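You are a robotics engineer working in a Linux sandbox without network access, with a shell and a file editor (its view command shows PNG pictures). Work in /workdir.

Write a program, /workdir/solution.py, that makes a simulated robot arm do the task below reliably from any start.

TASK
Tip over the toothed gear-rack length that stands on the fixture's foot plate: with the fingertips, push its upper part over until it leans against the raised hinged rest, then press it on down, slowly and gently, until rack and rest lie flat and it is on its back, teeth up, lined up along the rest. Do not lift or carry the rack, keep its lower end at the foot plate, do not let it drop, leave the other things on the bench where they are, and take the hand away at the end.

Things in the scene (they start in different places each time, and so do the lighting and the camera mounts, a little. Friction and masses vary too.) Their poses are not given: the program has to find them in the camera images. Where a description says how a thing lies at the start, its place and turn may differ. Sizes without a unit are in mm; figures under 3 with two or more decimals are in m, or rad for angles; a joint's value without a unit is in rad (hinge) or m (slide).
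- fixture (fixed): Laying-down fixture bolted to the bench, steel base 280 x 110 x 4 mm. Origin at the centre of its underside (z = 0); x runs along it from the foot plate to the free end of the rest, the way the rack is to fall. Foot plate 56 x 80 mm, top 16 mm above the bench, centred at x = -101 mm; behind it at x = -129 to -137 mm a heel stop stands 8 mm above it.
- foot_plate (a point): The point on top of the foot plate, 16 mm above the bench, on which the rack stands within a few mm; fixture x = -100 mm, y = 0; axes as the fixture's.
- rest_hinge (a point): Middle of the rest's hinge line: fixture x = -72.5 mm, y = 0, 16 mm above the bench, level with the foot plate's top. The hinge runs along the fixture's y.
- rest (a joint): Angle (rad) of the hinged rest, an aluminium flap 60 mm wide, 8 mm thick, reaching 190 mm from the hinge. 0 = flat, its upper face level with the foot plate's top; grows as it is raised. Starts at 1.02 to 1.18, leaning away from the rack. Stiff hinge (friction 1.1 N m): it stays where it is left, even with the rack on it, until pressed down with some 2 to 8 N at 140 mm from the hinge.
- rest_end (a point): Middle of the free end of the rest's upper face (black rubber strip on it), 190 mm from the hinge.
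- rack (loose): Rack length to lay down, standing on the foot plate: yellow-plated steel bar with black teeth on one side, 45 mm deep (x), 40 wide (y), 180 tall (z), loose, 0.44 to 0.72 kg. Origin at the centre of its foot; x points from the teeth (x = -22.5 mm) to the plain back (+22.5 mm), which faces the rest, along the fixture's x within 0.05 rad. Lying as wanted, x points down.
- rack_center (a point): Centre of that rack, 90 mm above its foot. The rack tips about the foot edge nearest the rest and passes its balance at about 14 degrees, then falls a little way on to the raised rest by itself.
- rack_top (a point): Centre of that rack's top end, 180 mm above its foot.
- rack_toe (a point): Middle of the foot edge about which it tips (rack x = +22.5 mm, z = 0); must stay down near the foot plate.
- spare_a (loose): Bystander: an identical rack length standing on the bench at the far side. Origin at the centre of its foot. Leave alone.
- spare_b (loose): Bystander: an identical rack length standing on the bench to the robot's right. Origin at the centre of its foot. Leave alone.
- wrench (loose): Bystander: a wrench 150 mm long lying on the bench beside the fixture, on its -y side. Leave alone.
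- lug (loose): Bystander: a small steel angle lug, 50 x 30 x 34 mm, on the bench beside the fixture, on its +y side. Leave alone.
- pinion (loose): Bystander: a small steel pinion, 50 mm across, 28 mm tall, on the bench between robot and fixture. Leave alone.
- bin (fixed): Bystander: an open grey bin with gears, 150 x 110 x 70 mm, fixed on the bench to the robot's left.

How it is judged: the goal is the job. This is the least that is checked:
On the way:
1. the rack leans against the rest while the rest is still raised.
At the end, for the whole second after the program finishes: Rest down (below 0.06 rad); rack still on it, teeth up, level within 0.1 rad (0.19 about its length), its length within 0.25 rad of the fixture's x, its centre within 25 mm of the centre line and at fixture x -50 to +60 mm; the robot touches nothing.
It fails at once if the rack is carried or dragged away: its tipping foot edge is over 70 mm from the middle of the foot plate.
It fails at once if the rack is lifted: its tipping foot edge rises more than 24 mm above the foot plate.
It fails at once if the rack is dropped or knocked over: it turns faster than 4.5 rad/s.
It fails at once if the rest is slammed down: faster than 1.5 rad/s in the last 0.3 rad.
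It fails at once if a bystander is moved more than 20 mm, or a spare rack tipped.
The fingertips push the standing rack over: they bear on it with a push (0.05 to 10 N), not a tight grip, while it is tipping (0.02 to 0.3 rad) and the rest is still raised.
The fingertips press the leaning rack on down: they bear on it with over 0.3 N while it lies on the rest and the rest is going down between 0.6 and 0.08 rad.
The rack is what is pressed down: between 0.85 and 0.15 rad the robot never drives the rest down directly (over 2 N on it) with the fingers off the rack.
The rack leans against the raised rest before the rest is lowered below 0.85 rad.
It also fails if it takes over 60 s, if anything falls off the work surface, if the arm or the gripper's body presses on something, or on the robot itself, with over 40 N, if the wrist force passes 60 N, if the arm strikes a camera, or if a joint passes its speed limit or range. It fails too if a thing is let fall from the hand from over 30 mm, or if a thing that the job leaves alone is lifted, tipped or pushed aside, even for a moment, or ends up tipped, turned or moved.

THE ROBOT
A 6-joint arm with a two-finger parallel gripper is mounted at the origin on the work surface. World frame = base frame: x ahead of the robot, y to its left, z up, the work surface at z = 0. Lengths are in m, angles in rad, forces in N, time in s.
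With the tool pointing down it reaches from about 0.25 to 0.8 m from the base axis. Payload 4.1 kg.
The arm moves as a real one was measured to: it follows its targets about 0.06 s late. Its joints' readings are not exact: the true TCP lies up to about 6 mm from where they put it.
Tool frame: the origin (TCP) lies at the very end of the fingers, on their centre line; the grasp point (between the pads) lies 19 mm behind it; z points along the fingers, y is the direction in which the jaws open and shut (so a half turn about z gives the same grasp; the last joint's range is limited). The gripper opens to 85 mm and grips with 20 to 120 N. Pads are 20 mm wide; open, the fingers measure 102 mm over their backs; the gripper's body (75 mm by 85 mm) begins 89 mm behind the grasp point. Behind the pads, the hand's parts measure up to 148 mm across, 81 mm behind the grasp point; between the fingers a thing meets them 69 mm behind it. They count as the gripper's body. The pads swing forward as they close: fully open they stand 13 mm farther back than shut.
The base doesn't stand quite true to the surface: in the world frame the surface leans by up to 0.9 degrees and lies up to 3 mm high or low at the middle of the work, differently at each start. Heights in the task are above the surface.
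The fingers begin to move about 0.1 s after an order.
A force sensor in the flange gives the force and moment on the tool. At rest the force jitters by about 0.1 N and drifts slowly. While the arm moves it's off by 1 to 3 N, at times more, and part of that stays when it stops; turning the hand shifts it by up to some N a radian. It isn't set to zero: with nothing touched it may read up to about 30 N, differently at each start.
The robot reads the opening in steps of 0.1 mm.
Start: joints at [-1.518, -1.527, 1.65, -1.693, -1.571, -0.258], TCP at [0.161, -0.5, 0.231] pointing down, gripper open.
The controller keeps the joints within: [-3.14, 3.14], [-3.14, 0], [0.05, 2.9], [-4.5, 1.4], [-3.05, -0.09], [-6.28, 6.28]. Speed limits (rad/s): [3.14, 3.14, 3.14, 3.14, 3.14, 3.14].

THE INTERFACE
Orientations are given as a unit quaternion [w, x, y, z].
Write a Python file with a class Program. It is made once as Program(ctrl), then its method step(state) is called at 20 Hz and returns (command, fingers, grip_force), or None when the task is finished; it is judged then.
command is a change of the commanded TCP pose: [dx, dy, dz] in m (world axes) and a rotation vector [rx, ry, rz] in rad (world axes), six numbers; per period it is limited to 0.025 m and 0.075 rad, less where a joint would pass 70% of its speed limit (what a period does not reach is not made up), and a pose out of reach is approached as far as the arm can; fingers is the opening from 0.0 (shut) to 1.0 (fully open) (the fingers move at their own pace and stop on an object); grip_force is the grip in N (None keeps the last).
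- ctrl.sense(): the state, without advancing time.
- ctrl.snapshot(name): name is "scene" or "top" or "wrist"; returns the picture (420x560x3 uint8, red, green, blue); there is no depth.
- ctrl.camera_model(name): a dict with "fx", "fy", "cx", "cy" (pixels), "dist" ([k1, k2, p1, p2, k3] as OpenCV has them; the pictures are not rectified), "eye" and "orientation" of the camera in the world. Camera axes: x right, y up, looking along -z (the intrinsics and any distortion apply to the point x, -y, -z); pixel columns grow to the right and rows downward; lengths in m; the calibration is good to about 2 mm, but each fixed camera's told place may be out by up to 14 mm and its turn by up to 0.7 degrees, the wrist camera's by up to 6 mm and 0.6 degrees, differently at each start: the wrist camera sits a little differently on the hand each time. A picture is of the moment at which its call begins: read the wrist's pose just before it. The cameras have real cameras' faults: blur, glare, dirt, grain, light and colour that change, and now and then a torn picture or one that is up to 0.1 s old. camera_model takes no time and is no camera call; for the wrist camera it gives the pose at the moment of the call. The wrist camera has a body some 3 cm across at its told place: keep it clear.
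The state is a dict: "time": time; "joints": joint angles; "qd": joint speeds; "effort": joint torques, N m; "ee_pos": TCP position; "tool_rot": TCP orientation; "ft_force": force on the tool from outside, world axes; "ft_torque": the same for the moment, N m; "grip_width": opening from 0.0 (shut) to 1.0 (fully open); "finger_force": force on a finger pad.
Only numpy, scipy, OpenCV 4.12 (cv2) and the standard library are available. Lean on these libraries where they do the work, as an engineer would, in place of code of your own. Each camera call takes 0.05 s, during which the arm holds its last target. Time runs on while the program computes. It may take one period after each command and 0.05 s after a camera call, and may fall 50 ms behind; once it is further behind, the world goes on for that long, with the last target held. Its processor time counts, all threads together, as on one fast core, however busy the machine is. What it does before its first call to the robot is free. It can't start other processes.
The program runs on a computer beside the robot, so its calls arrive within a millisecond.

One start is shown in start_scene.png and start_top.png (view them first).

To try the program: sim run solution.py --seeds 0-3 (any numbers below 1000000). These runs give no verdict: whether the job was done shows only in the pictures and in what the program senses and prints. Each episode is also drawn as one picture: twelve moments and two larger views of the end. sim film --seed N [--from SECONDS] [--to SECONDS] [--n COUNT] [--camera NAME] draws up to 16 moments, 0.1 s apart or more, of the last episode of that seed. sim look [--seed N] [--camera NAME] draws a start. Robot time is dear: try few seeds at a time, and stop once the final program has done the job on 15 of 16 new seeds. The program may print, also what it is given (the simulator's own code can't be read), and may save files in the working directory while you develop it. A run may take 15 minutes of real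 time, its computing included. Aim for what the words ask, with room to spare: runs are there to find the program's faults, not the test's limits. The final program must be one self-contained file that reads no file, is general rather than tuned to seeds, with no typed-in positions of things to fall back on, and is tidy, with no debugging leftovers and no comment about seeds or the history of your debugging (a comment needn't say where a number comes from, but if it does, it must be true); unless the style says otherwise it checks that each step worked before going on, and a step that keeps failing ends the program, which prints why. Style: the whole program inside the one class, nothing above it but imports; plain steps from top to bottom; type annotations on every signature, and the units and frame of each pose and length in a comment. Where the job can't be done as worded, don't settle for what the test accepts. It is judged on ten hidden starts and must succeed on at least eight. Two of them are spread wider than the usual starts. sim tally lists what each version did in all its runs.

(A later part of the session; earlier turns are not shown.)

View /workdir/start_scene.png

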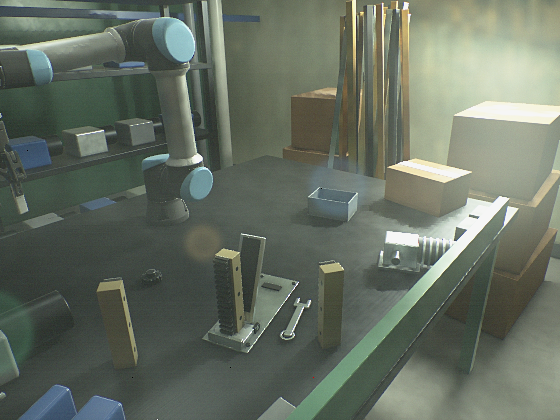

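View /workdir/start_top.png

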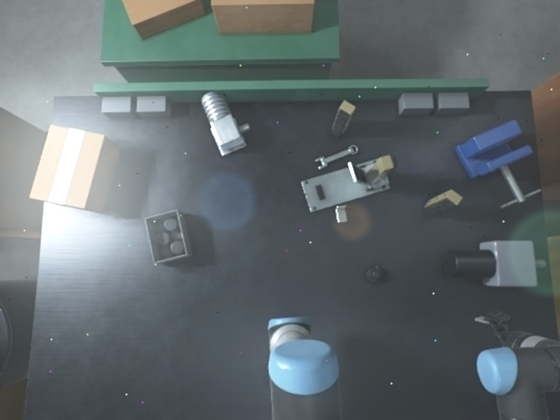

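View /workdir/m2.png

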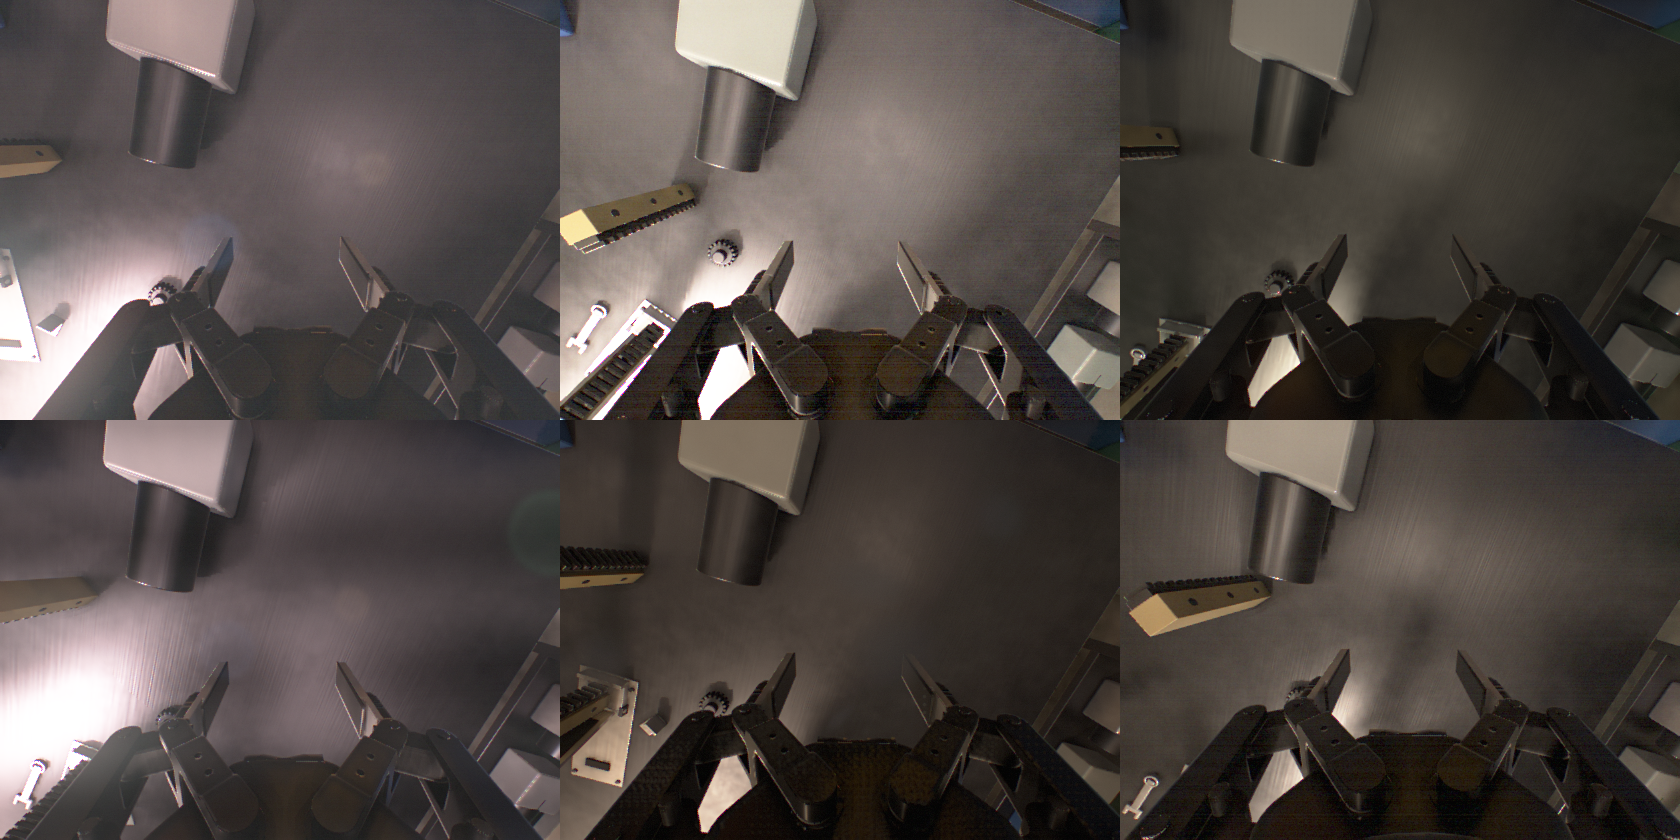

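```bash
cd /workdir; cat > solution.py <<'E'
import itertools
from typing import Any, Iterator, Optional

import cv2
import numpy as np
from scipy.optimize import least_squares
from scipy.spatial.transform import Rotation


class Program:
    """Tips the rack on to the raised rest with the shut fingertips, then presses both flat.

    Lengths are in m, angles in rad, forces in N. A pose is a 4 x 4 matrix. Frames:
      world    the robot's base frame
      fixture  as in the task
      rest     origin at the middle of the hinge, x along the upper face, z out of it
      rack     the task's rack axes, with the origin moved to the toe
      tool     origin at the TCP, z along the fingers, x towards the wrist camera
    A "model" is the vector of all that is estimated from the pictures.
    """

    # Places in the model vector.
    X, Y, Z, LEAN_X, LEAN_Y, YAW = range(6)  # fixture pose: m and rad, world frame
    TOE_X, TOE_Y, TWIST, TILT = range(6, 10)  # rack pose: m and rad, fixture frame
    REST = 10  # angle of the rest, rad
    MOUNT = slice(11, 17)  # error of the wrist camera's told pose: m and rad, camera frame

    HINGE = (-0.0725, 0.0, 0.016)  # m, fixture frame
    TOE = (-0.0775, 0.0, 0.016)  # the standing rack's nominal toe: m, fixture frame
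    RACK_DEPTH, RACK_LENGTH = 0.045, 0.180  # m, along the rack's x and z
    REST_RAISED = 1.10  # middle of the rest's starting range, rad

    # Patches of one colour whose outlines are matched to the pictures: frame, the box's two
    # corners (m, in that frame), the faces (axis, side) that have the colour, and the colour.
    PATCHES = (
        ("fixture", (-0.140, -0.055, 0.0), (0.140, 0.055, 0.004), ((2, 1),), "bright"),
        ("fixture", (0.0775, -0.024, 0.004), (0.0975, 0.024, 0.008), ((2, 1),), "dark"),
        ("rest", (0.010, -0.022, -0.001), (0.186, 0.022, 0.0), ((2, 1),), "dark"),
        ("rack", (-0.031, -0.020, 0.0), (0.0, 0.020, 0.180),
         ((0, 1), (1, 0), (1, 1), (2, 1)), "yellow"),
    )
    # Boxes that can hide an outline: frame and two corners (m, in that frame).
    SOLIDS = (
        ("rack", (-0.045, -0.020, 0.0), (0.0, 0.020, 0.180)),
        ("rest", (0.0, -0.030, -0.008), (0.190, 0.030, 0.0)),
        ("tool", (-0.016, -0.018, -0.060), (0.016, 0.018, 0.004)),
        ("tool", (-0.040, -0.075, -0.160), (0.026, 0.075, -0.040)),
    )

    PERIOD = 0.05  # s
    TRAVEL_HEIGHT = 0.25  # TCP height that clears the standing racks: m, fixture frame
    CONTACT = 0.158  # where the fingertips bear on the teeth: m from the foot, rack frame
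    PAD_EDGE = 0.010  # leading edge of the fingertips: m along the tool's x
    STANDOFF = 0.014  # gap left to the teeth before a push, m
    SLANT = 0.30  # the hand's slant from the vertical at the standing rack, rad
    PAST_BALANCE = 0.33  # tilt to which the rack is pushed, rad
    GRIP = 40.0  # N
    TRIES = 3

    def __init__(self, ctrl: Any) -> None:
        self.ctrl = ctrl
        self.state = ctrl.sense()
        self.model = np.zeros(17)
        self.model[[self.TOE_X, self.REST]] = self.TOE[0], self.REST_RAISED
        self.plan = self.job()

    def step(self, state: dict) -> Optional[tuple]:
        self.state = state
        try:
            return next(self.plan), 0.0, self.GRIP
        except StopIteration:
            return None

    # ------------------------------------------------------------------ seeing

    def snap(self, name: str) -> dict:
        """A view: a camera's model, its pose and the tool's (world frame), and colour gradients."""
        tool, camera = self.tool_pose(self.ctrl.sense()), self.ctrl.camera_model(name)
        # The median of three pictures is proof against one that is torn.
        picture = np.median([self.ctrl.snapshot(name) for _ in range(3)], axis=0)
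        picture = cv2.GaussianBlur(picture.astype(np.float32), (0, 0), 0.9)
        red, green, blue = cv2.split(picture)
        grey = (red + green + blue) / 3
        slopes = {}
        for colour, plane in (("bright", grey), ("dark", -grey), ("yellow", (red + green) / 2 - blue)):
            slopes[colour] = np.dstack(np.gradient(plane)[::-1])
        turn = Rotation.from_quat(np.roll(camera["orientation"], -1)).as_rotvec()
        return {"on_wrist": name == "wrist", "camera": camera, "pose": self.pose(camera["eye"], turn),
                "tool": tool, "grey": grey, "slopes": slopes}

    def frames(self, model: np.ndarray) -> dict:
        """World poses of the fixture, the rest and the rack."""
        fixture = (self.pose(model[:3], (model[self.LEAN_X], model[self.LEAN_Y], 0))
                   @ self.pose(turn=(0, 0, model[self.YAW])))
        toe = (model[self.TOE_X], model[self.TOE_Y], self.TOE[2])  # m, fixture frame
        rack = self.pose(toe, (0, 0, model[self.TWIST])) @ self.pose(turn=(0, model[self.TILT], 0))
        rest = self.pose(self.HINGE, (0, -model[self.REST], 0))
        return {"fixture": fixture, "rest": fixture @ rest, "rack": fixture @ rack}

    def camera_pose(self, view: dict, model: np.ndarray) -> np.ndarray:
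        """World pose of a view's camera, corrected for the wrist mount's error."""
        mount = model[self.MOUNT]
        return view["pose"] @ self.pose(mount[:3], mount[3:]) if view["on_wrist"] else view["pose"]

    def project(self, view: dict, model: np.ndarray, points: np.ndarray) -> np.ndarray:
        """Pixels (column, row) at which points (m, world frame) appear."""
        camera = view["camera"]
        local = self.apply(np.linalg.inv(self.camera_pose(view, model)), points)
        x, y = -local[..., 0] / local[..., 2], local[..., 1] / local[..., 2]
        k1, k2, p1, p2, k3 = camera["dist"]
        r2 = x * x + y * y
        radial = 1 + r2 * (k1 + r2 * (k2 + r2 * k3))
        column = camera["fx"] * (x * radial + 2 * p1 * x * y + p2 * (r2 + 2 * x * x)) + camera["cx"]
        row = camera["fy"] * (y * radial + 2 * p2 * x * y + p1 * (r2 + 2 * y * y)) + camera["cy"]
        return np.stack([column, row], axis=-1)

    @staticmethod
    def box_outline(low: tuple, high: tuple, faces: tuple, eye: np.ndarray) -> np.ndarray:
        """Rows (point, direction along, direction inward) on the rim of the faces seen from the eye.

        All in the box's frame, points in m.
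        """
        bounds, axes, rows = np.array([low, high]), np.eye(3), [np.empty((0, 3, 3))]
        seen = [(axis, side) for axis, side in faces if (eye[axis] > bounds[side, axis]) == side]
        for (axis, side), other, end in itertools.product(seen, range(3), range(2)):
            if other == axis or (other, end) in seen:
                continue
            along = 3 - axis - other
            count = int((high[along] - low[along]) / 0.005)
            points = np.empty((count, 3))
            points[:, axis], points[:, other] = bounds[side, axis], bounds[end, other]
            points[:, along] = np.linspace(low[along], high[along], count + 2)[1:-1]
            rows.append(np.stack(np.broadcast_arrays(points, axes[along], (1 - 2 * end) * axes[other]), 1))
        return np.concatenate(rows)

    def outlines(self, view: dict, model: np.ndarray) -> list:
        """Per patch: its frame, unhidden rim points (m, that frame), inward pixel normals, colour."""
        frames = self.frames(model) | {"tool": view["tool"]}
        eye = self.camera_pose(view, model)[:3, 3]  # m, world frame
        result = []
        for frame, low, high, faces, colour in self.PATCHES:
            rim = self.box_outline(low, high, faces, self.apply(np.linalg.inv(frames[frame]), eye))
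            for other, corner_a, corner_b in self.SOLIDS:
                if other != frame:
                    into = np.linalg.inv(frames[other])
                    start = self.apply(into, eye)
                    rays = self.apply(into @ frames[frame], rim[:, 0]) - start
                    cuts = (np.array([corner_a, corner_b])[:, None] + [[[-0.002]], [[0.002]]] - start) / rays
                    enter, leave = cuts.min(0).max(1), cuts.max(0).min(1)
                    rim = rim[(enter > leave) | (enter > 1) | (leave < 0)]
            here, ahead, inside = (self.project(view, model, self.apply(frames[frame], rim[:, 0] + shift))
                                   for shift in (0.0, 0.001 * rim[:, 1], 0.001 * rim[:, 2]))
            normals = (ahead - here)[:, ::-1] * (1, -1)
            normals *= np.sign(np.sum(normals * (inside - here), 1, keepdims=True))
            normals /= np.linalg.norm(normals, axis=1, keepdims=True) + 1e-9
            keep = np.all((here > 4) & (here < np.array(view["grey"].shape[::-1]) - 5), axis=1)
            if keep.any():
                result.append((frame, rim[keep, 0], normals[keep], colour))
        return result

    @staticmethod
    def read(image: np.ndarray, pixels: np.ndarray) -> np.ndarray:
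        """The image's values at a two-dimensional array of pixels."""
        return cv2.remap(image, pixels.astype(np.float32), None, cv2.INTER_CUBIC)

    def support(self, view: dict, model: np.ndarray, shifts: np.ndarray = np.zeros((1, 3))) -> dict:
        """Per frame: how well (up to 1) its outlines lie on edges, for each shift (m, world frame)."""
        frames, scores = self.frames(model), {}
        for frame, points, normals, colour in self.outlines(view, model):
            pixels = self.project(view, model, self.apply(frames[frame], points) + shifts[:, None])
            slopes = self.read(view["slopes"][colour], pixels)
            agreement = np.sum(slopes * normals, -1) / (np.linalg.norm(slopes, axis=-1) + 3.0)
            scores.setdefault(frame, []).append(agreement.mean(1))
        return {frame: np.mean(scores.get(frame, [np.zeros(len(shifts))]), axis=0) for frame in frames}

    def fit(self, views: list, model: np.ndarray, prior: np.ndarray, spread: np.ndarray) -> np.ndarray:
        """Pulls the outlines on to the nearest edges. Entries whose spread about the prior is 0 stay."""
        free, model = spread > 0, model.copy()

        def misfit(values: np.ndarray, matches: list) -> np.ndarray:
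            model[free] = prior[free] + values * spread[free]
            frames = self.frames(model)
            gaps = np.concatenate([np.zeros(0)] + [
                np.sum((self.project(view, model, self.apply(frames[frame], points)) - pixels) * normals, 1)
                for view, frame, points, normals, pixels in matches])  # pixels
            return np.concatenate([0.4 * gaps / (1 + gaps ** 2) ** 0.25, values])

        for reach in (7.0, 5.0, 3.0, 2.0):  # pixels
            offsets, frames, matches = np.arange(-reach, reach + 0.1, 0.25), self.frames(model), []
            for view in views:
                for frame, points, normals, colour in self.outlines(view, model):
                    pixels = self.project(view, model, self.apply(frames[frame], points))
                    lines = pixels[:, None] + offsets[:, None] * normals[:, None]
                    slopes = np.sum(self.read(view["slopes"][colour], lines) * normals[:, None], -1)
                    best = slopes.argmax(1)
                    found = (slopes.max(1) > 2.0) & (best > 0) & (best < len(offsets) - 1)
                    matches.append((view, frame, points[found], normals[found], lines[found, best[found]]))
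            start = (model[free] - prior[free]) / spread[free]
            values = least_squares(misfit, start, args=(matches,), method="lm", ftol=1e-3).x
            model[free] = prior[free] + values * spread[free]
        return model

    # ---------------------------------------------------------------- geometry

    @staticmethod
    def pose(place: Any = (0.0, 0.0, 0.0), turn: Any = (0.0, 0.0, 0.0)) -> np.ndarray:
        """Pose from a place (m) and a rotation vector (rad), both in the parent frame."""
        matrix = np.eye(4)
        matrix[:3, :3], matrix[:3, 3] = cv2.Rodrigues(np.array(turn, float))[0], place
        return matrix

    @staticmethod
    def apply(pose: np.ndarray, points: np.ndarray) -> np.ndarray:
        """Points (m) taken from a pose's own frame into its parent frame."""
        return points @ pose[:3, :3].T + pose[:3, 3]

    def tool_pose(self, state: dict) -> np.ndarray:
        """World pose of the tool."""
        return self.pose(state["ee_pos"], Rotation.from_quat(np.roll(state["tool_rot"], -1)).as_rotvec())

    def job(self): yield 0
E
cat > dev/off.py <<'E'
import sys; sys.path.insert(0,'/workdir')
import numpy as np, cv2, pickle, time
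from solution import Program
np.set_printoptions(suppress=True,linewidth=200,precision=4)
class Fake:
    def sense(s): return s.st
    def camera_model(s,n): return s.cam
    def snapshot(s,n): return s.im
def mk(st,cam,im,name='wrist'):
    f=Fake(); f.st,f.cam,f.im=st,cam,im
    P=Program(f); v=P.snap(name); v['im']=im; return P,v
def draw(P,v,m,z=4,size=700):
    fr=P.frames(m); im=cv2.resize(v['im'][...,::-1].astype(np.uint8),None,fx=z,fy=z,interpolation=cv2.INTER_CUBIC); al=[]
    for f,p,n,c in P.outlines(v,m):
        uv=(P.project(v,m,P.apply(fr[f],p))+.5)*z-.5; al.append(uv)
        for u in uv: cv2.circle(im,tuple(np.rint(u).astype(int)),2,dict(bright=(0,0,255),dark=(0,255,0),yellow=(255,0,0))[c],-1)
    al=np.vstack(al); c=(al.min(0)+al.max(0))/2; h=int(np.ptp(al,axis=0).max()+80)
    return cv2.resize(cv2.getRectSubPix(im,(h,h),tuple(c)),(size,size),interpolation=cv2.INTER_AREA)
E
cat > dev/t1.py <<'E'
from off import *
D=pickle.load(open('/workdir/data/v_574.pkl','rb'))
V=[mk(w[0],w[1],w[2]) for w in D['w']]; P=V[0][0]; V=[v[1] for v in V]
m=P.model.copy(); m[[0,1,5]]=D['p']
g=np.arange(-.036,.037,.003); S=np.array([(x,y,0) for x in g for y in g])
best=[]
for dy in np.radians([-4,-2,0,2,4]):
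    k=m.copy(); k[5]+=dy; s=sum(P.support(V[1],k,S).values()); k[:3]+=S[s.argmax()]; best.append((s.max(),k))
m=max(best,key=lambda b:b[0])[1]; print(m)
sp=np.array([.05,.05,.004,.01,.01,.1,.003,.003,.03,0,.06]+[.003]*3+[.006]*3)
pr=m.copy()
t=time.time(); m=P.fit(V,m,pr,sp); m=P.fit(V,m,pr,sp); print(m,time.time()-t)
for v in V: print(P.support(v,m))
for sub in ((1,),(4,),(1,4),(0,4),(0,1,4),(1,3,4),(1,2),(1,3)):
    k=P.fit([V[i] for i in sub],m,pr,sp); print(sub,k, (P.frames(k)['rack']@[0,0,.16,1]-P.frames(m)['rack']@[0,0,.16,1])[:3]*1000)
ims=[draw(P,v,m) for v in V]; ims.append(ims[0]*0)
cv2.imwrite('/workdir/m.png',np.vstack([np.hstack(ims[:3]),np.hstack(ims[3:])]))
E
cd dev; python3 t1.py
```

View /workdir/m.png

```text
[ 0.592  -0.033   0.      0.      0.      1.1868 -0.0775  0.      0.      0.      1.1     0.      0.      0.      0.      0.      0.    ]
[ 0.5882 -0.0348  0.0013 -0.0112  0.0065  1.1773 -0.0773 -0.0011 -0.0048  0.      1.1561 -0.0002 -0.0017  0.0019  0.0011 -0.0013 -0.0096] 1.2683992385864258
{'fixture': array([0.9084]), 'rest': array([0.9009]), 'rack': array([0.8499])}
{'fixture': array([0.9068]), 'rest': array([0.7377]), 'rack': array([0.5663])}
{'fixture': array([0.9328]), 'rest': array([0.8761]), 'rack': array([0.8212])}
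{'fixture': array([0.9053]), 'rest': array([0.8708]), 'rack': array([0.3192])}
{'fixture': array([0.9174]), 'rest': array([0.8199]), 'rack': array([0.5963])}
(1,) [ 0.5906 -0.0326 -0.0008 -0.0017  0.0043  1.1862 -0.0773 -0.0003 -0.      0.      1.1543 -0.     -0.0001  0.0005  0.0012  0.0012  0.0003] [ 1.8679  0.4272 -2.8323]
(4,) [ 0.5878 -0.034  -0.0005 -0.002   0.0047  1.1871 -0.0772 -0.0013  0.0015  0.      1.1424  0.     -0.0001  0.0003  0.0014 -0.0012 -0.0003] [ 0.1366 -1.1529 -2.4769]
(1, 4) [ 0.5888 -0.0348 -0.0008 -0.0058  0.0048  1.1867 -0.0775 -0.0007  0.0094  0.      1.151   0.0005 -0.0009  0.0002  0.0017 -0.003  -0.0008] [ 0.5237 -1.3091 -2.5307]
(0, 4) [ 0.5877 -0.0346 -0.0005 -0.0048  0.0045  1.1866 -0.0767 -0.0011  0.0013  0.      1.1431 -0.0003  0.0002  0.0003 -0.0005 -0.0024 -0.0007] [ 0.0675 -0.7721 -2.2371]
(0, 1, 4) [ 0.5884 -0.0344 -0.001  -0.0079  0.0068  1.1808 -0.0774 -0.0008  0.0036  0.      1.1546 -0.0001 -0.0007  0.0004 -0.0003 -0.0012 -0.0057] [ 0.1282 -0.2227 -2.5161]
(1, 3, 4) [ 0.5887 -0.0349  0.002  -0.0114  0.0055  1.1837 -0.0773 -0.0007 -0.0135  0.      1.1571  0.0002 -0.0023  0.002   0.0032 -0.003  -0.0029] [ 0.3509 -0.1727  0.6909]
(1, 2) [ 0.5876 -0.0346 -0.0008 -0.004   0.0042  1.1868 -0.0767 -0.0011  0.0048  0.      1.148   0.0005 -0.0014  0.0001  0.0002 -0.0029 -0.0011] [-0.1148 -0.8485 -2.628 ]
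(1, 3) [ 0.5883 -0.034  -0.0002 -0.0088  0.0038  1.1852 -0.077  -0.0005 -0.0058  0.      1.1531  0.0002 -0.0029 -0.0002  0.0041 -0.002  -0.0011] [-0.2847  0.5559 -1.7544]
```

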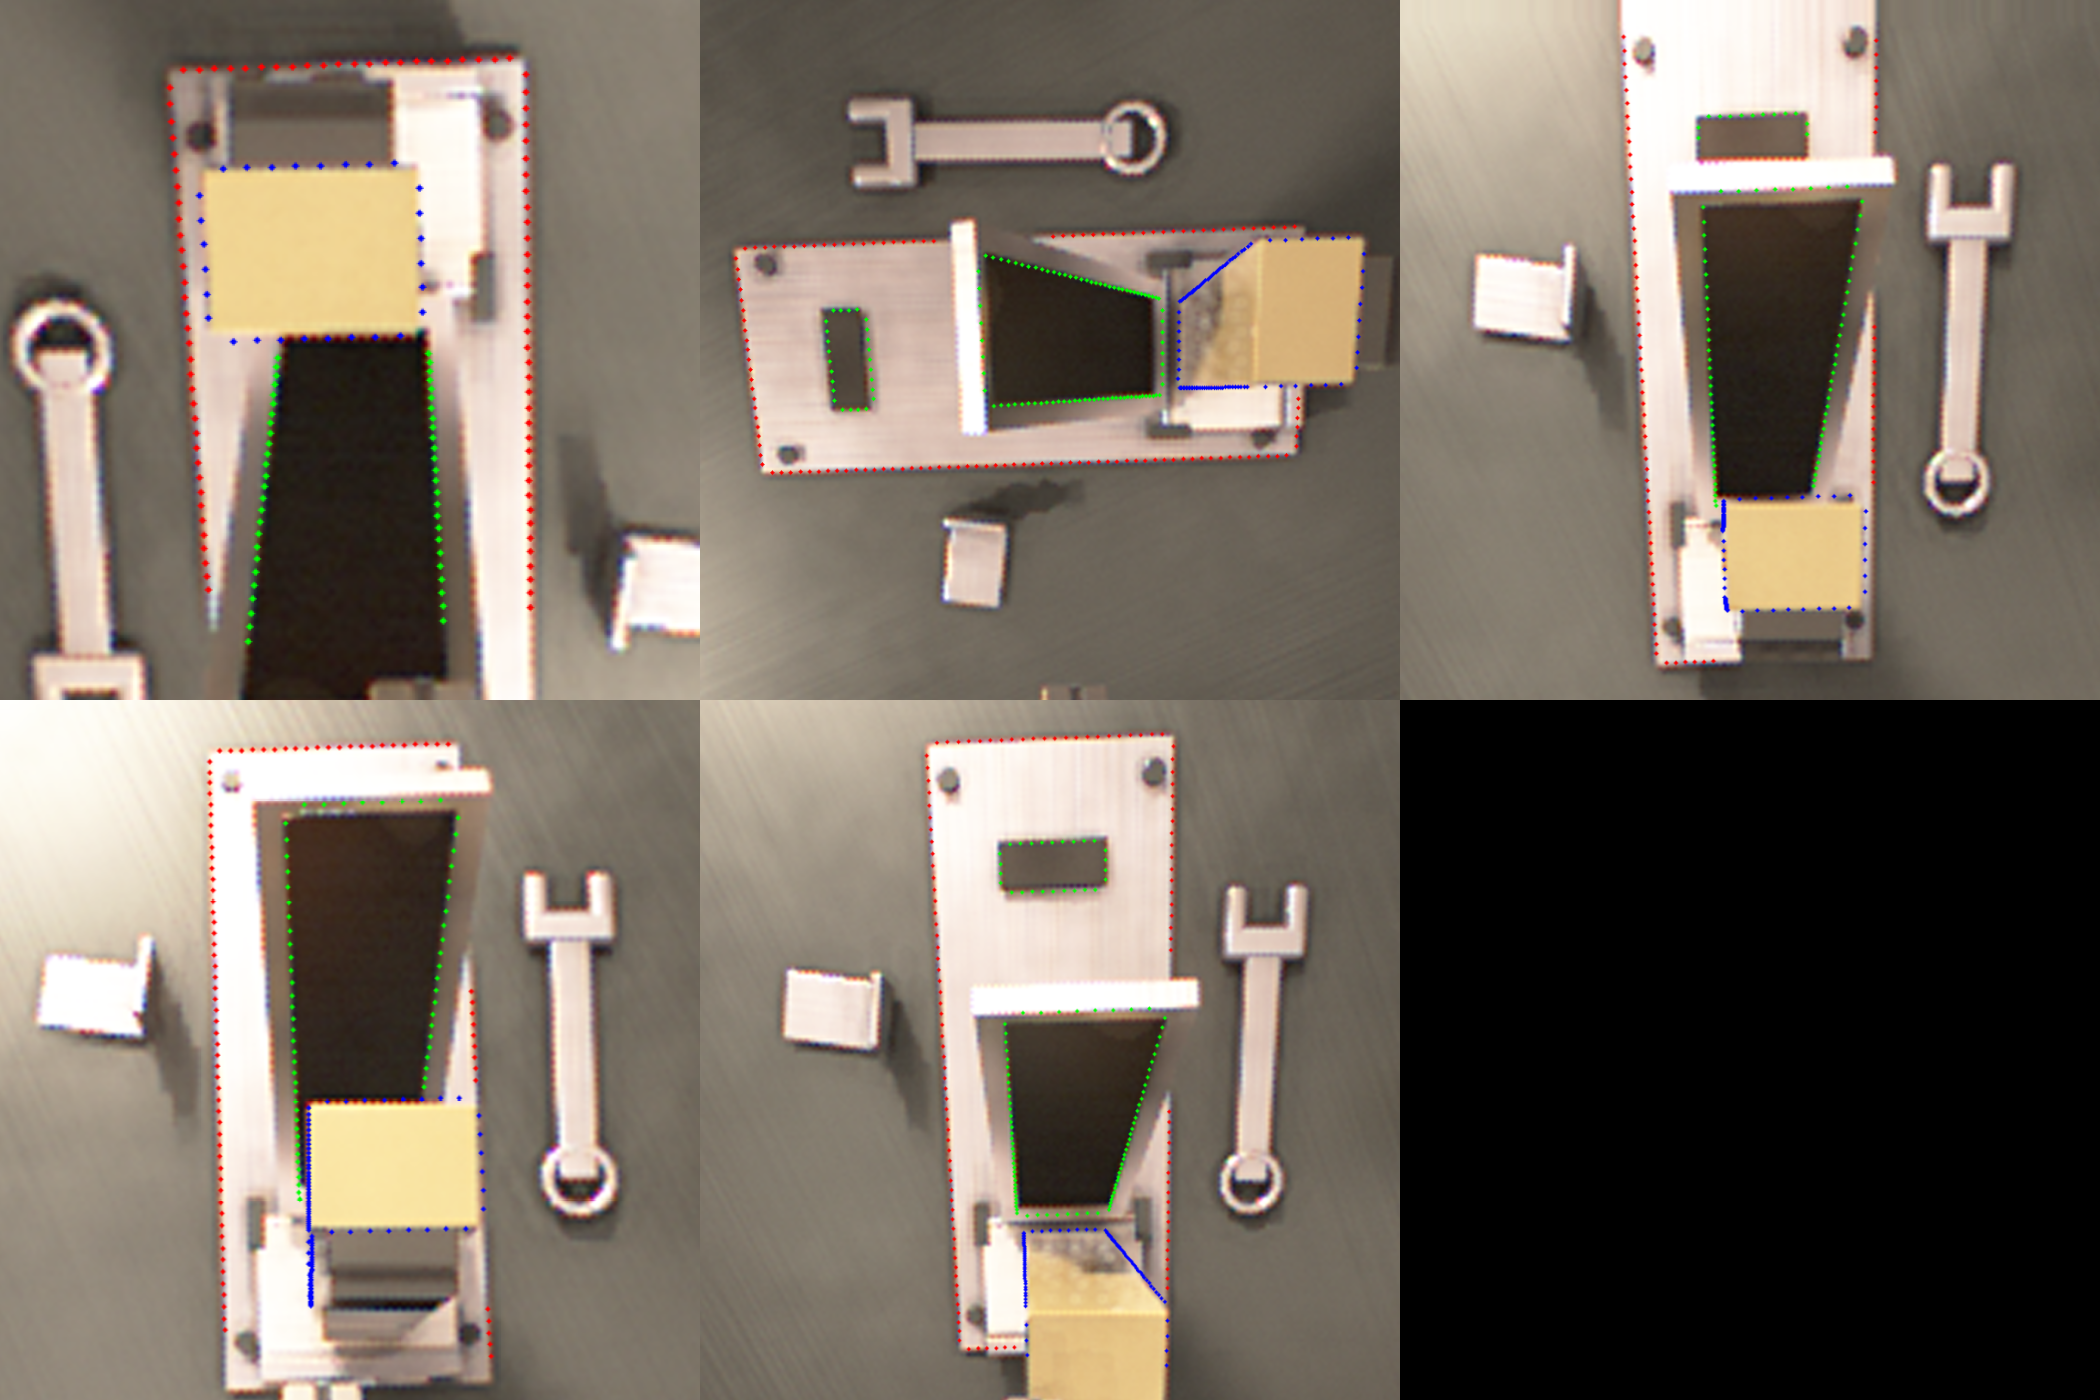

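```bash
cd /workdir/dev; cat >> t1.py <<'E'
from collections import defaultdict
res=defaultdict(list)
fr=P.frames(m)
for v in V:
    for f,p,n,c in P.outlines(v,m):
        uv=P.project(v,m,P.apply(fr[f],p)); o=np.arange(-4,4.1,.1)
        s=np.sum(P.read(v['slopes'][c],uv[:,None]+o[:,None]*n[:,None])*n[:,None],-1); d=o[s.argmax(1)]
        pa=[q for q in P.PATCHES if q[0]==f and q[4]==c][0]
        for ax in (0,1):
            e=np.eye(3)[ax]*.001; j=np.sum((P.project(v,m,P.apply(fr[f],p+e))-uv)*n,1)
            for side in (1,2):
                k=(abs(p[:,ax]-pa[side][ax])<1e-6)&(abs(p[:,2]-pa[2][2])<1e-6)
                if k.sum()>3: res[f,c,ax,pa[side][ax]].append(round(pa[side][ax]*1000+np.median(d[k]/j[k]),1))
for k in sorted(res): print(k,np.array(res[k]))
E
python3 t1.py | tail -16
```

```text
('fixture', 'bright', 0, -0.14) [-139.7 -141.5 -140.6 -142.1]
('fixture', 'bright', 0, 0.14) [140.2 139.6 139.3]
('fixture', 'bright', 1, -0.055) [-54.6 -54.8 -54.3 -54.8 -55. ]
('fixture', 'bright', 1, 0.055) [55.2 54.6 55.3 55.  54.6]
('fixture', 'dark', 0, 0.0775) [78.4 77.8]
('fixture', 'dark', 0, 0.0975) [99.7 97.9 98.8]
('fixture', 'dark', 1, -0.024) [-25.2 -25.3]
('fixture', 'dark', 1, 0.024) [24.6 24.8]
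('rack', 'yellow', 0, -0.031) [-30.4 -30.6 -30.9 -30.1]
('rack', 'yellow', 0, 0.0) [-0.1 -1.3  0.2]
('rack', 'yellow', 1, -0.02) [-19.6 -20.1 -18.8 -19.4 -20.3]
('rack', 'yellow', 1, 0.02) [19.6 19.5]
('rest', 'dark', 0, 0.01) [21.9 20.7]
('rest', 'dark', 0, 0.186) [186.2 186.1 187.7 185.5]
('rest', 'dark', 1, -0.022) [-22.  -22.5 -21.8 -27.3 -22.6]
('rest', 'dark', 1, 0.022) [22.2 21.7 22.4 22.4 21.9]
```

```bash
cd /workdir; python3 - <<'E'
s=open('solution.py').read()
s=s.replace('(0.0775, -0.024, 0.004), (0.0975, 0.024, 0.008)','(0.078, -0.025, 0.004), (0.0985, 0.025, 0.008)')
s=s.replace('(0.010, -0.022, -0.001)','(0.020, -0.022, -0.001)').replace('(-0.031, -0.020, 0.0)','(-0.0305, -0.020, 0.0)')
s=s.replace('''    # corners (m, in that frame), the faces (axis, side) that have the colour, and the colour.
''','''    # corners (m, in that frame), the faces (axis, side) that have the colour, and the colour.
    # They are the base, the buffer under the rest, the rubber strip and the rack without its
    # teeth. Sizes that the task does not give were measured in wrist pictures.
''')
s=s.replace('''            rows.append(np.stack(np.broadcast_arrays(points,''','''            rays = points - eye
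            points = points[np.abs(rays[:, along]) < 0.95 * np.linalg.norm(rays, axis=1)]  # not end-on
            rows.append(np.stack(np.broadcast_arrays(points,''')
s=s.replace("\n    def job(self): yield 0\n","")
a=s.index("    def step(self"); b=s.index("    # ------------------------------------------------------------------ seeing")
s=s[:a]+'''    def step(self, state: dict) -> Optional[tuple]:
        self.state = state
        try:
            return next(self.plan), 0.0, self.GRIP
        except StopIteration:
            return None

    # ----------------------------------------------------------------- the job

    def job(self) -> Iterator[np.ndarray]:
        try:
            self.find_fixture()
            yield from self.rise()
            yield from self.survey()
            yield from self.tip_rack()
            yield from self.lay_rack_down()
            print("Done: the rack lies teeth up on the lowered rest and the hand is clear.")
        except RuntimeError as reason:
            print(f"Stopped: {reason}.")
            yield from self.rise()

    def find_fixture(self) -> None:
        """Rough place and turn of the fixture, from the top camera."""
        for _ in range(self.TRIES):
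            view = self.snap("top")
            guesses = self.plate_like_places(view)
            scores = [sum(self.support(view, guess).values())[0] for guess in guesses]
            if max(scores) > 0.7:
                self.model = guesses[int(np.argmax(scores))]
                return
        raise RuntimeError("the top camera shows nothing like the fixture")

    def survey(self) -> Iterator[np.ndarray]:
        """Exact poses from the wrist camera. Turning the hand between views reveals its mount's error."""
        stations = (((-0.02, 0.08), -np.pi / 2, 0.0),  # TCP x, y (m, fixture frame), heading, slant
                    ((-0.11, 0.01), 0.0, 0.0),
                    ((-0.14, 0.0), 0.0, self.SLANT))
        spread = np.array([0.05, 0.05, 0.003, 0.008, 0.008, 0.1, 0.003, 0.003, 0.03, 0.0, 0.06]
                          + [0.003] * 3 + [0.005] * 3)  # m and rad, as in the model vector
        prior = self.model.copy()
        for _ in range(self.TRIES):
            views = []
            for station in stations:
                yield from self.move(self.over_fixture(*station), 0.25)
                views.append(self.snap("wrist"))
                if not self.is_seen(views, self.model):
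                    self.model = self.align(views, self.model)
                self.model = self.scan(views, self.model, self.REST, np.arange(0.94, 1.27, 0.01), "rest")
                self.model = self.fit(views, self.model, prior, spread)
            if self.is_seen(views, self.model):
                return
        raise RuntimeError("the wrist camera does not show the rack standing on the fixture")

    def tip_rack(self) -> Iterator[np.ndarray]:
        """Pushes the rack past its balance, on an arc about its toe, and sees that it leans on the rest."""
        for attempt in range(self.TRIES):
            yield from self.come_to_teeth(0.0)
            push = [self.on_teeth(0.0, gap) for gap in np.linspace(self.STANDOFF, 0.0, 20)]
            push += self.arc(0.0, self.PAST_BALANCE + 0.03 * attempt, 0.12)
            if not (yield from self.follow(push, 8.0)):
                raise RuntimeError("the rack resists being tipped")
            yield from self.wait(0.8)
            view = self.snap("wrist")
            seen = self.measure([view], np.arange(0.0, 0.9, 0.01), np.arange(0.7, 1.27, 0.01))
            if self.leans([view], seen):
                self.adopt(seen)
                return
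            yield from self.rise()
            yield from self.move(self.over_fixture((-0.11, 0.0)), 0.15)
            view = self.snap("wrist")
            seen = self.measure([view], np.arange(0.0, 0.9, 0.01), np.arange(0.7, 1.27, 0.01))
            if self.leans([view], seen):
                self.adopt(seen)
                yield from self.come_to_teeth(seen[self.TILT])
                return
            if not self.is_seen([view], seen) or seen[self.TILT] > 0.1:
                raise RuntimeError("after the push the rack is seen neither leaning nor standing")
        raise RuntimeError("the rack does not tip over")

    def lay_rack_down(self) -> Iterator[np.ndarray]:
        """Presses the leaning rack down until the rest meets its stop, leaves it and looks at the result."""
        flat, near_flat = np.pi / 2, np.pi / 2 - 0.05  # tilts, rad
        for attempt in range(self.TRIES):
            start = min(self.model[self.TILT] - 0.04, near_flat - 0.1)
            if attempt:
                yield from self.come_to_teeth(start)
            yield from self.move(self.on_teeth(start), 0.03)
            if not (yield from self.follow(self.arc(start, near_flat, 0.14), 20.0)):
                raise RuntimeError("the rack jams on its way down")
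            if (yield from self.follow(self.arc(near_flat, flat + 0.08, 0.02), 5.0)):
                raise RuntimeError("the rest's stop is not felt under the rack")
            yield from self.rise()
            yield from self.move(self.over_fixture((-0.12, 0.13)), 0.2)
            view = self.snap("wrist")
            seen = self.measure([view], np.arange(1.0, 1.65, 0.01), np.arange(-0.05, 0.6, 0.01))
            if self.support(view, seen)["rack"][0] < 0.3:
                raise RuntimeError("the rack is not seen on the rest after the press")
            if abs(seen[self.TILT] - flat) < 0.06:
                return
            self.adopt(seen)
        raise RuntimeError("the rack does not stay flat")

    def leans(self, views: list, model: np.ndarray) -> bool:
        """Whether the views show the rack lying against the rest, and the rest still raised."""
        apart = np.pi / 2 - model[self.TILT] - model[self.REST]  # rad
        return self.is_seen(views, model) and abs(apart) < 0.12 and model[self.REST] > 0.85

    def adopt(self, seen: np.ndarray) -> None:
        """Takes over a tipped rack's pose; from here on it moves along the fixture, whatever its twist."""
        self.model = seen.copy()
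        self.model[self.TOE_Y] += self.CONTACT * np.sin(seen[self.TILT]) * np.sin(seen[self.TWIST])
        self.model[self.TWIST] = 0.0

    # ------------------------------------------------------------------ moving

    def over_fixture(self, place: tuple, heading: float = 0.0, slant: float = 0.0) -> np.ndarray:
        """World pose of the tool at travel height over a place (x, y: m, fixture frame)."""
        return (self.frames(self.model)["fixture"] @ self.pose((*place, self.TRAVEL_HEIGHT), (0, 0, heading))
                @ self.pose(turn=(0, -slant, 0)) @ self.pose(turn=(np.pi, 0, 0)))

    def on_teeth(self, tilt: float, gap: float = 0.0) -> np.ndarray:
        """World pose of the tool with its fingertips a gap (m) off the teeth of the rack at a tilt."""
        model = self.model.copy()
        model[self.TILT] = tilt
        slant = self.SLANT * max(0.0, 1 - tilt / (np.pi / 2))  # upright once the rack is flat
        return (self.frames(model)["rack"]
                @ self.pose((-self.RACK_DEPTH - gap, 0, self.CONTACT), (0, -tilt - slant, 0))
                @ self.pose((-self.PAD_EDGE, 0, 0), (np.pi, 0, 0)))

    def arc(self, start: float, end: float, rate: float) -> list:
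        """World poses of the tool, one a period, that turn the rack between two tilts at a rate (rad/s)."""
        return [self.on_teeth(tilt) for tilt in np.arange(start, end, rate * self.PERIOD)]

    def line(self, goal: np.ndarray, speed: float) -> list:
        """World poses of the tool, one a period, easing to a goal (world pose) at a mean speed (m/s)."""
        shift, turn = np.split(self.difference(self.target, goal), 2)
        duration = max(np.linalg.norm(shift) / speed, np.linalg.norm(turn) / 0.8, 0.4)  # s
        shares = (1 - np.cos(np.linspace(0, np.pi, int(duration / self.PERIOD) + 2)[1:])) / 2
        upright = self.pose(turn=cv2.Rodrigues(self.target[:3, :3])[0].ravel())
        return [self.pose(self.target[:3, 3] + share * shift, share * turn) @ upright for share in shares]

    def follow(self, path: list, limit: float) -> Generator[np.ndarray, None, bool]:
        """Runs through world poses of the tool; gives up, with False, if the force changes by a limit (N)."""
        before = np.median(self.forces, axis=0)
        for pose in path:
            if np.linalg.norm(self.state["ft_force"] - before) > limit:
                return False
            command, self.target = self.difference(self.target, pose), pose
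            yield command
        return True

    def wait(self, duration: float) -> Iterator[np.ndarray]:
        """Holds still for a duration (s)."""
        for _ in range(round(duration / self.PERIOD)):
            yield np.zeros(6)

    def move(self, goal: np.ndarray, speed: float, limit: float = 20.0) -> Iterator[np.ndarray]:
        """Takes the tool straight to a goal (world pose) at a speed (m/s), under a force limit (N)."""
        for _ in range(self.TRIES):
            if not (yield from self.follow(self.line(goal, speed), limit)):
                raise RuntimeError("the hand met something on its way")
            yield from self.wait(0.3)
            reached = self.tool_pose(self.state)
            error = self.difference(reached, goal)
            if np.linalg.norm(error[:3]) < 0.002 and np.linalg.norm(error[3:]) < 0.01:
                return
            self.target = reached
        raise RuntimeError("the arm cannot reach a pose it needs")

    def come_to_teeth(self, tilt: float) -> Iterator[np.ndarray]:
        """From travel height, brings the fingertips down to just off the teeth of the rack at a tilt."""
        goal = self.on_teeth(tilt, self.STANDOFF)
        above = goal.copy()
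        above[2, 3] = self.model[self.Z] + self.TRAVEL_HEIGHT
        yield from self.move(above, 0.15)
        yield from self.move(goal, 0.06, 8.0)

    def rise(self) -> Iterator[np.ndarray]:
        """Lifts the hand straight up to travel height."""
        goal = self.target.copy()
        goal[2, 3] = max(goal[2, 3], self.model[self.Z] + self.TRAVEL_HEIGHT)
        yield from self.follow(self.line(goal, 0.1), np.inf)

'''+s[b:]
s=s.replace('''        self.state = state
        try:''','''        self.state = state
        self.forces.append(state["ft_force"])
        try:''')
s=s.replace('''        self.model = np.zeros(17)
''','''        self.target = self.tool_pose(self.state)  # commanded pose of the tool, world frame
        self.forces = deque(maxlen=7)  # latest readings: N, world frame
        self.model = np.zeros(17)
''')
s=s.replace("from typing import Any, Iterator","from collections import deque\nfrom typing import Any, Generator, Iterator")
s=s.replace('''    def fit(self''','''    def is_seen(self, views: list, model: np.ndarray) -> bool:
        """Whether fixture, rest and rack each show in at least one view where the model has them."""
        scores = [list(self.support(view, model).values()) for view in views]
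        return bool(np.max(scores, axis=0).min() > 0.45)

    def plate_like_places(self, view: dict) -> list:
        """Models for the places within reach that look most like the base, a bright rectangle."""
        cell = 0.004  # m
        ticks_x, ticks_y = np.arange(0.0, 1.0, cell), np.arange(-0.9, 0.9, cell)  # m, world frame
        x, y = np.meshgrid(ticks_x, ticks_y)
        plan = self.read(view["grey"], self.project(view, self.model, np.dstack([x, y, 0 * x])))
        slopes = np.dstack(np.gradient(plan)[::-1])
        slopes /= np.linalg.norm(slopes, axis=2, keepdims=True) + 4.0
        in_reach = np.abs(np.hypot(x, y) - 0.55) < 0.3
        rim = self.box_outline(*self.PATCHES[0][1:4], np.array([0.0, 0.0, 1.0]))
        peaks = []
        for yaw in np.radians(np.arange(0, 180, 3)):
            points, _, inward = np.moveaxis(self.apply(self.pose(turn=(0, 0, yaw)), rim)[..., :2], 1, 0)
            columns, rows = np.rint(points / cell).astype(int).T + 40
            kernel = np.zeros((81, 81, 2), np.float32)
            np.add.at(kernel, (rows, columns), inward)
            score = in_reach * sum(cv2.filter2D(slopes[..., i], -1, kernel[..., i]) for i in range(2))
            for _ in range(3):
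                _, height, _, (column, row) = cv2.minMaxLoc(score)
                peaks.append((height, ticks_x[column], ticks_y[row], yaw))
                cv2.circle(score, (column, row), 15, 0, -1)
        guesses = []
        for (_, place_x, place_y, yaw), flip in itertools.product(sorted(peaks)[-40:], (0.0, np.pi)):
            guesses.append(self.model.copy())
            guesses[-1][[self.X, self.Y, self.YAW]] = place_x, place_y, yaw + flip
        return guesses

    def align(self, views: list, model: np.ndarray) -> np.ndarray:
        """The model shifted (up to 45 mm) and turned (up to 0.07 rad) to where the views best bear it out."""
        ticks = np.arange(-0.045, 0.046, 0.003)  # m, world frame
        shifts = np.array([(x, y, 0.0) for x in ticks for y in ticks])
        trials = []
        for turn in np.linspace(-0.07, 0.07, 5):
            trial = model.copy()
            trial[self.YAW] += turn
            parts = [self.support(view, trial, shifts) for view in views]
            scores = sum(2 * part["fixture"] + part["rest"] + part["rack"] for part in parts)
            trial[:3] += shifts[scores.argmax()]
            trials.append((scores.max(), trial))
        return max(trials, key=lambda pair: pair[0])[1]

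    def scan(self, views: list, model: np.ndarray, entry: int, values: np.ndarray, frame: str) -> np.ndarray:
        """The model with one entry set to the value at which the views best show one frame's outlines."""
        trials = np.tile(model, (len(values), 1))
        trials[:, entry] = values
        return max(trials, key=lambda trial: sum(self.support(view, trial)[frame][0] for view in views))

    def measure(self, views: list, tilts: np.ndarray, rest_angles: np.ndarray) -> np.ndarray:
        """The model with the rack's pose and the rest's angle found anew, starting from these (rad)."""
        model = self.scan(views, self.model, self.TILT, tilts, "rack")
        model = self.scan(views, model, self.REST, rest_angles, "rest")
        spread = np.zeros(len(model))  # m and rad, as in the model vector
        spread[[self.TOE_X, self.TOE_Y, self.TWIST, self.TILT, self.REST]] = 0.002, 0.004, 0.05, 0.1, 0.1
        return self.fit(views, model, model, spread)

    def fit(self''')
s+='''
    @staticmethod
    def difference(start: np.ndarray, end: np.ndarray) -> np.ndarray:
        """Shift (m) and rotation vector (rad), in world axes, from one world pose to another."""
        turn = Rotation.from_matrix(end[:3, :3] @ start[:3, :3].T).as_rotvec()
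        return np.concatenate([end[:3, 3] - start[:3, 3], turn])
'''
open('solution.py','w').write(s)
E
cat > dev/wrap.py <<'E'
# builds a logging copy of the solution
s=open('/workdir/solution.py').read().replace('class Program:','class Base:')
s+='''

import pickle, time
np.set_printoptions(suppress=True,linewidth=200,precision=4)
class Spy:
    def __init__(s,c): s.c=c; s.im=[]
    def sense(s): return s.c.sense()
    def camera_model(s,n): return s.c.camera_model(n)
    def snapshot(s,n):
        i=s.c.snapshot(n); s.im.append(i); return i
class Program(Base):
    def __init__(s,c):
        s.D=dict(views=[],log=[],models=[]); super().__init__(Spy(c))
    def snap(s,n):
        st=s.ctrl.sense(); s.ctrl.im=[]; v=super().snap(n)
        s.D['views'].append((st,v['camera'],np.median(s.ctrl.im,axis=0).astype(np.uint8),n)); return v
    def fit(s,views,*a):
        m=super().fit(views,*a); s.D['models'].append(m)
        print('t%.1f'%s.ctrl.sense()['time'],'xyz',(m[:3]*1e3).round(1),'ang',m[3:6].round(3),'toe',(m[6:8]*1e3).round(1),'tw/tilt/rest',m[8:11].round(3),'mnt',(m[11:]*1e3).round(0),'sup',np.array(list(s.support(views[-1],m).values())).ravel().round(2))
        return m
    def step(s,st):
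        r=super().step(st); s.D['log'].append((st,s.target.copy(),s.model.copy()))
        if r is None:
            pickle.dump(s.D,open('data/r_%d_%d.pkl'%(time.time(),s.model[0]*1e4),'wb'))
        return r
'''
open('/workdir/dev/logged.py','w').write(s)
E
cat > dev/t2.py <<'E'
from off import *
D=pickle.load(open('/workdir/data/v_574.pkl','rb')); cam=pickle.load(open('/workdir/data/p0.pkl','rb'))['top'][0]
for i in range(1,61):
    P,v=mk(D['w'][0][0],cam,cv2.imread(f'/workdir/data/top/look_{i}.png')[...,::-1],'top')
    t=time.process_time(); G=P.plate_like_places(v); s=np.array([sum(P.support(v,g).values())[0] for g in G]); b=G[s.argmax()]
    o=[x for x,g in zip(s,G) if np.hypot(*(g-b)[:2])>.04 or abs(g[5]-b[5])>.3]
    print(i,b[:2],round(np.degrees(b[5])),s.max().round(2),np.round(max(o),2),round(time.process_time()-t,2))
E
cd dev; python3 t2.py
```

```text
1 [0.64  0.124] 111 2.02 0.68 1.72
2 [ 0.588 -0.048] 66 2.3 0.74 1.62
3 [ 0.588 -0.012] 87 1.34 0.61 1.43
4 [ 0.568 -0.028] 66 2.25 0.55 1.42
5 [0.66  0.016] 78 1.71 1.0 1.38
6 [0.452 0.088] 81 2.32 1.12 1.35
7 [0.576 0.152] 72 2.31 1.01 1.3
8 [0.524 0.124] 102 1.98 0.87 1.26
9 [ 0.644 -0.06 ] 102 1.82 0.86 1.33
10 [ 0.676 -0.068] 69 2.26 0.88 1.41
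11 [ 0.492 -0.008] 63 2.04 1.12 1.7
12 [0.468 0.176] 69 2.07 1.3 1.73
13 [0.504 0.104] 78 1.97 1.22 1.45
14 [0.528 0.08 ] 105 2.06 1.0 1.46
15 [0.568 0.152] 66 2.23 1.12 1.75
16 [0.444 0.032] 81 2.09 1.0 1.77
17 [0.5  0.04] 81 1.96 0.92 1.52
18 [0.628 0.088] 66 1.85 0.6 1.45
19 [ 0.548 -0.004] 66 2.28 0.82 1.47
20 [0.492 0.104] 90 1.79 1.08 1.56
21 [0.548 0.136] 69 1.94 1.09 1.29
22 [0.608 0.   ] 102 1.94 1.16 1.32
23 [0.508 0.156] 66 2.2 1.26 1.32
24 [0.476 0.056] 87 2.14 1.27 1.51
25 [ 0.576 -0.1  ] 84 2.05 0.71 1.75
26 [ 0.468 -0.14 ] 99 1.97 0.69 1.76
27 [0.572 0.004] 78 2.36 1.12 1.75
28 [0.5  0.16] 63 2.4 1.34 1.75
29 [ 0.568 -0.068] 78 2.26 0.58 1.37
30 [0.56  0.048] 96 1.7 1.11 1.36
31 [ 0.544 -0.064] 84 2.03 0.72 1.35
32 [0.612 0.124] 78 1.89 0.61 1.37
33 [0.508 0.136] 75 2.34 1.16 1.37
34 [0.488 0.1  ] 93 2.2 0.99 1.38
35 [0.472 0.028] 111 1.9 0.87 1.38
36 [ 0.46 -0.04] 81 2.16 0.92 1.37
37 [ 0.632 -0.036] 105 1.5 0.56 1.37
38 [0.584 0.048] 93 1.67 1.01 1.36
39 [ 0.576 -0.068] 78 2.19 0.58 1.64
40 [ 0.492 -0.008] 66 2.29 0.93 1.28
41 [0.696 0.128] 105 2.2 0.82 1.17
42 [ 0.64  -0.028] 96 1.91 0.7 1.19
43 [ 0.476 -0.044] 105 2.23 0.7 1.27
44 [ 0.628 -0.1  ] 114 2.14 0.77 1.23
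45 [0.536 0.056] 105 1.64 1.08 1.37
46 [ 0.54  -0.068] 93 2.07 0.78 1.43
47 [ 0.712 -0.064] 69 2.2 0.96 1.42
48 [ 0.472 -0.016] 96 2.03 1.04 1.46
49 [ 0.676 -0.052] 102 1.54 0.74 1.45
50 [0.468 0.088] 111 2.15 1.23 1.46
51 [ 0.48  -0.124] 72 2.37 1.26 1.46
52 [0.672 0.04 ] 63 1.78 1.11 1.47
53 [ 0.54  -0.024] 111 2.01 0.55 1.48
54 [0.52  0.084] 93 1.73 1.2 1.45
55 [0.66  0.004] 75 1.57 0.89 1.4
56 [0.516 0.012] 102 1.63 1.17 1.44
57 [0.492 0.044] 81 2.29 0.97 1.46
58 [0.528 0.152] 72 2.24 1.11 1.46
59 [ 0.5   -0.024] 81 2.02 0.88 1.5
60 [ 0.66  -0.072] 114 1.91 0.48 1.73
```

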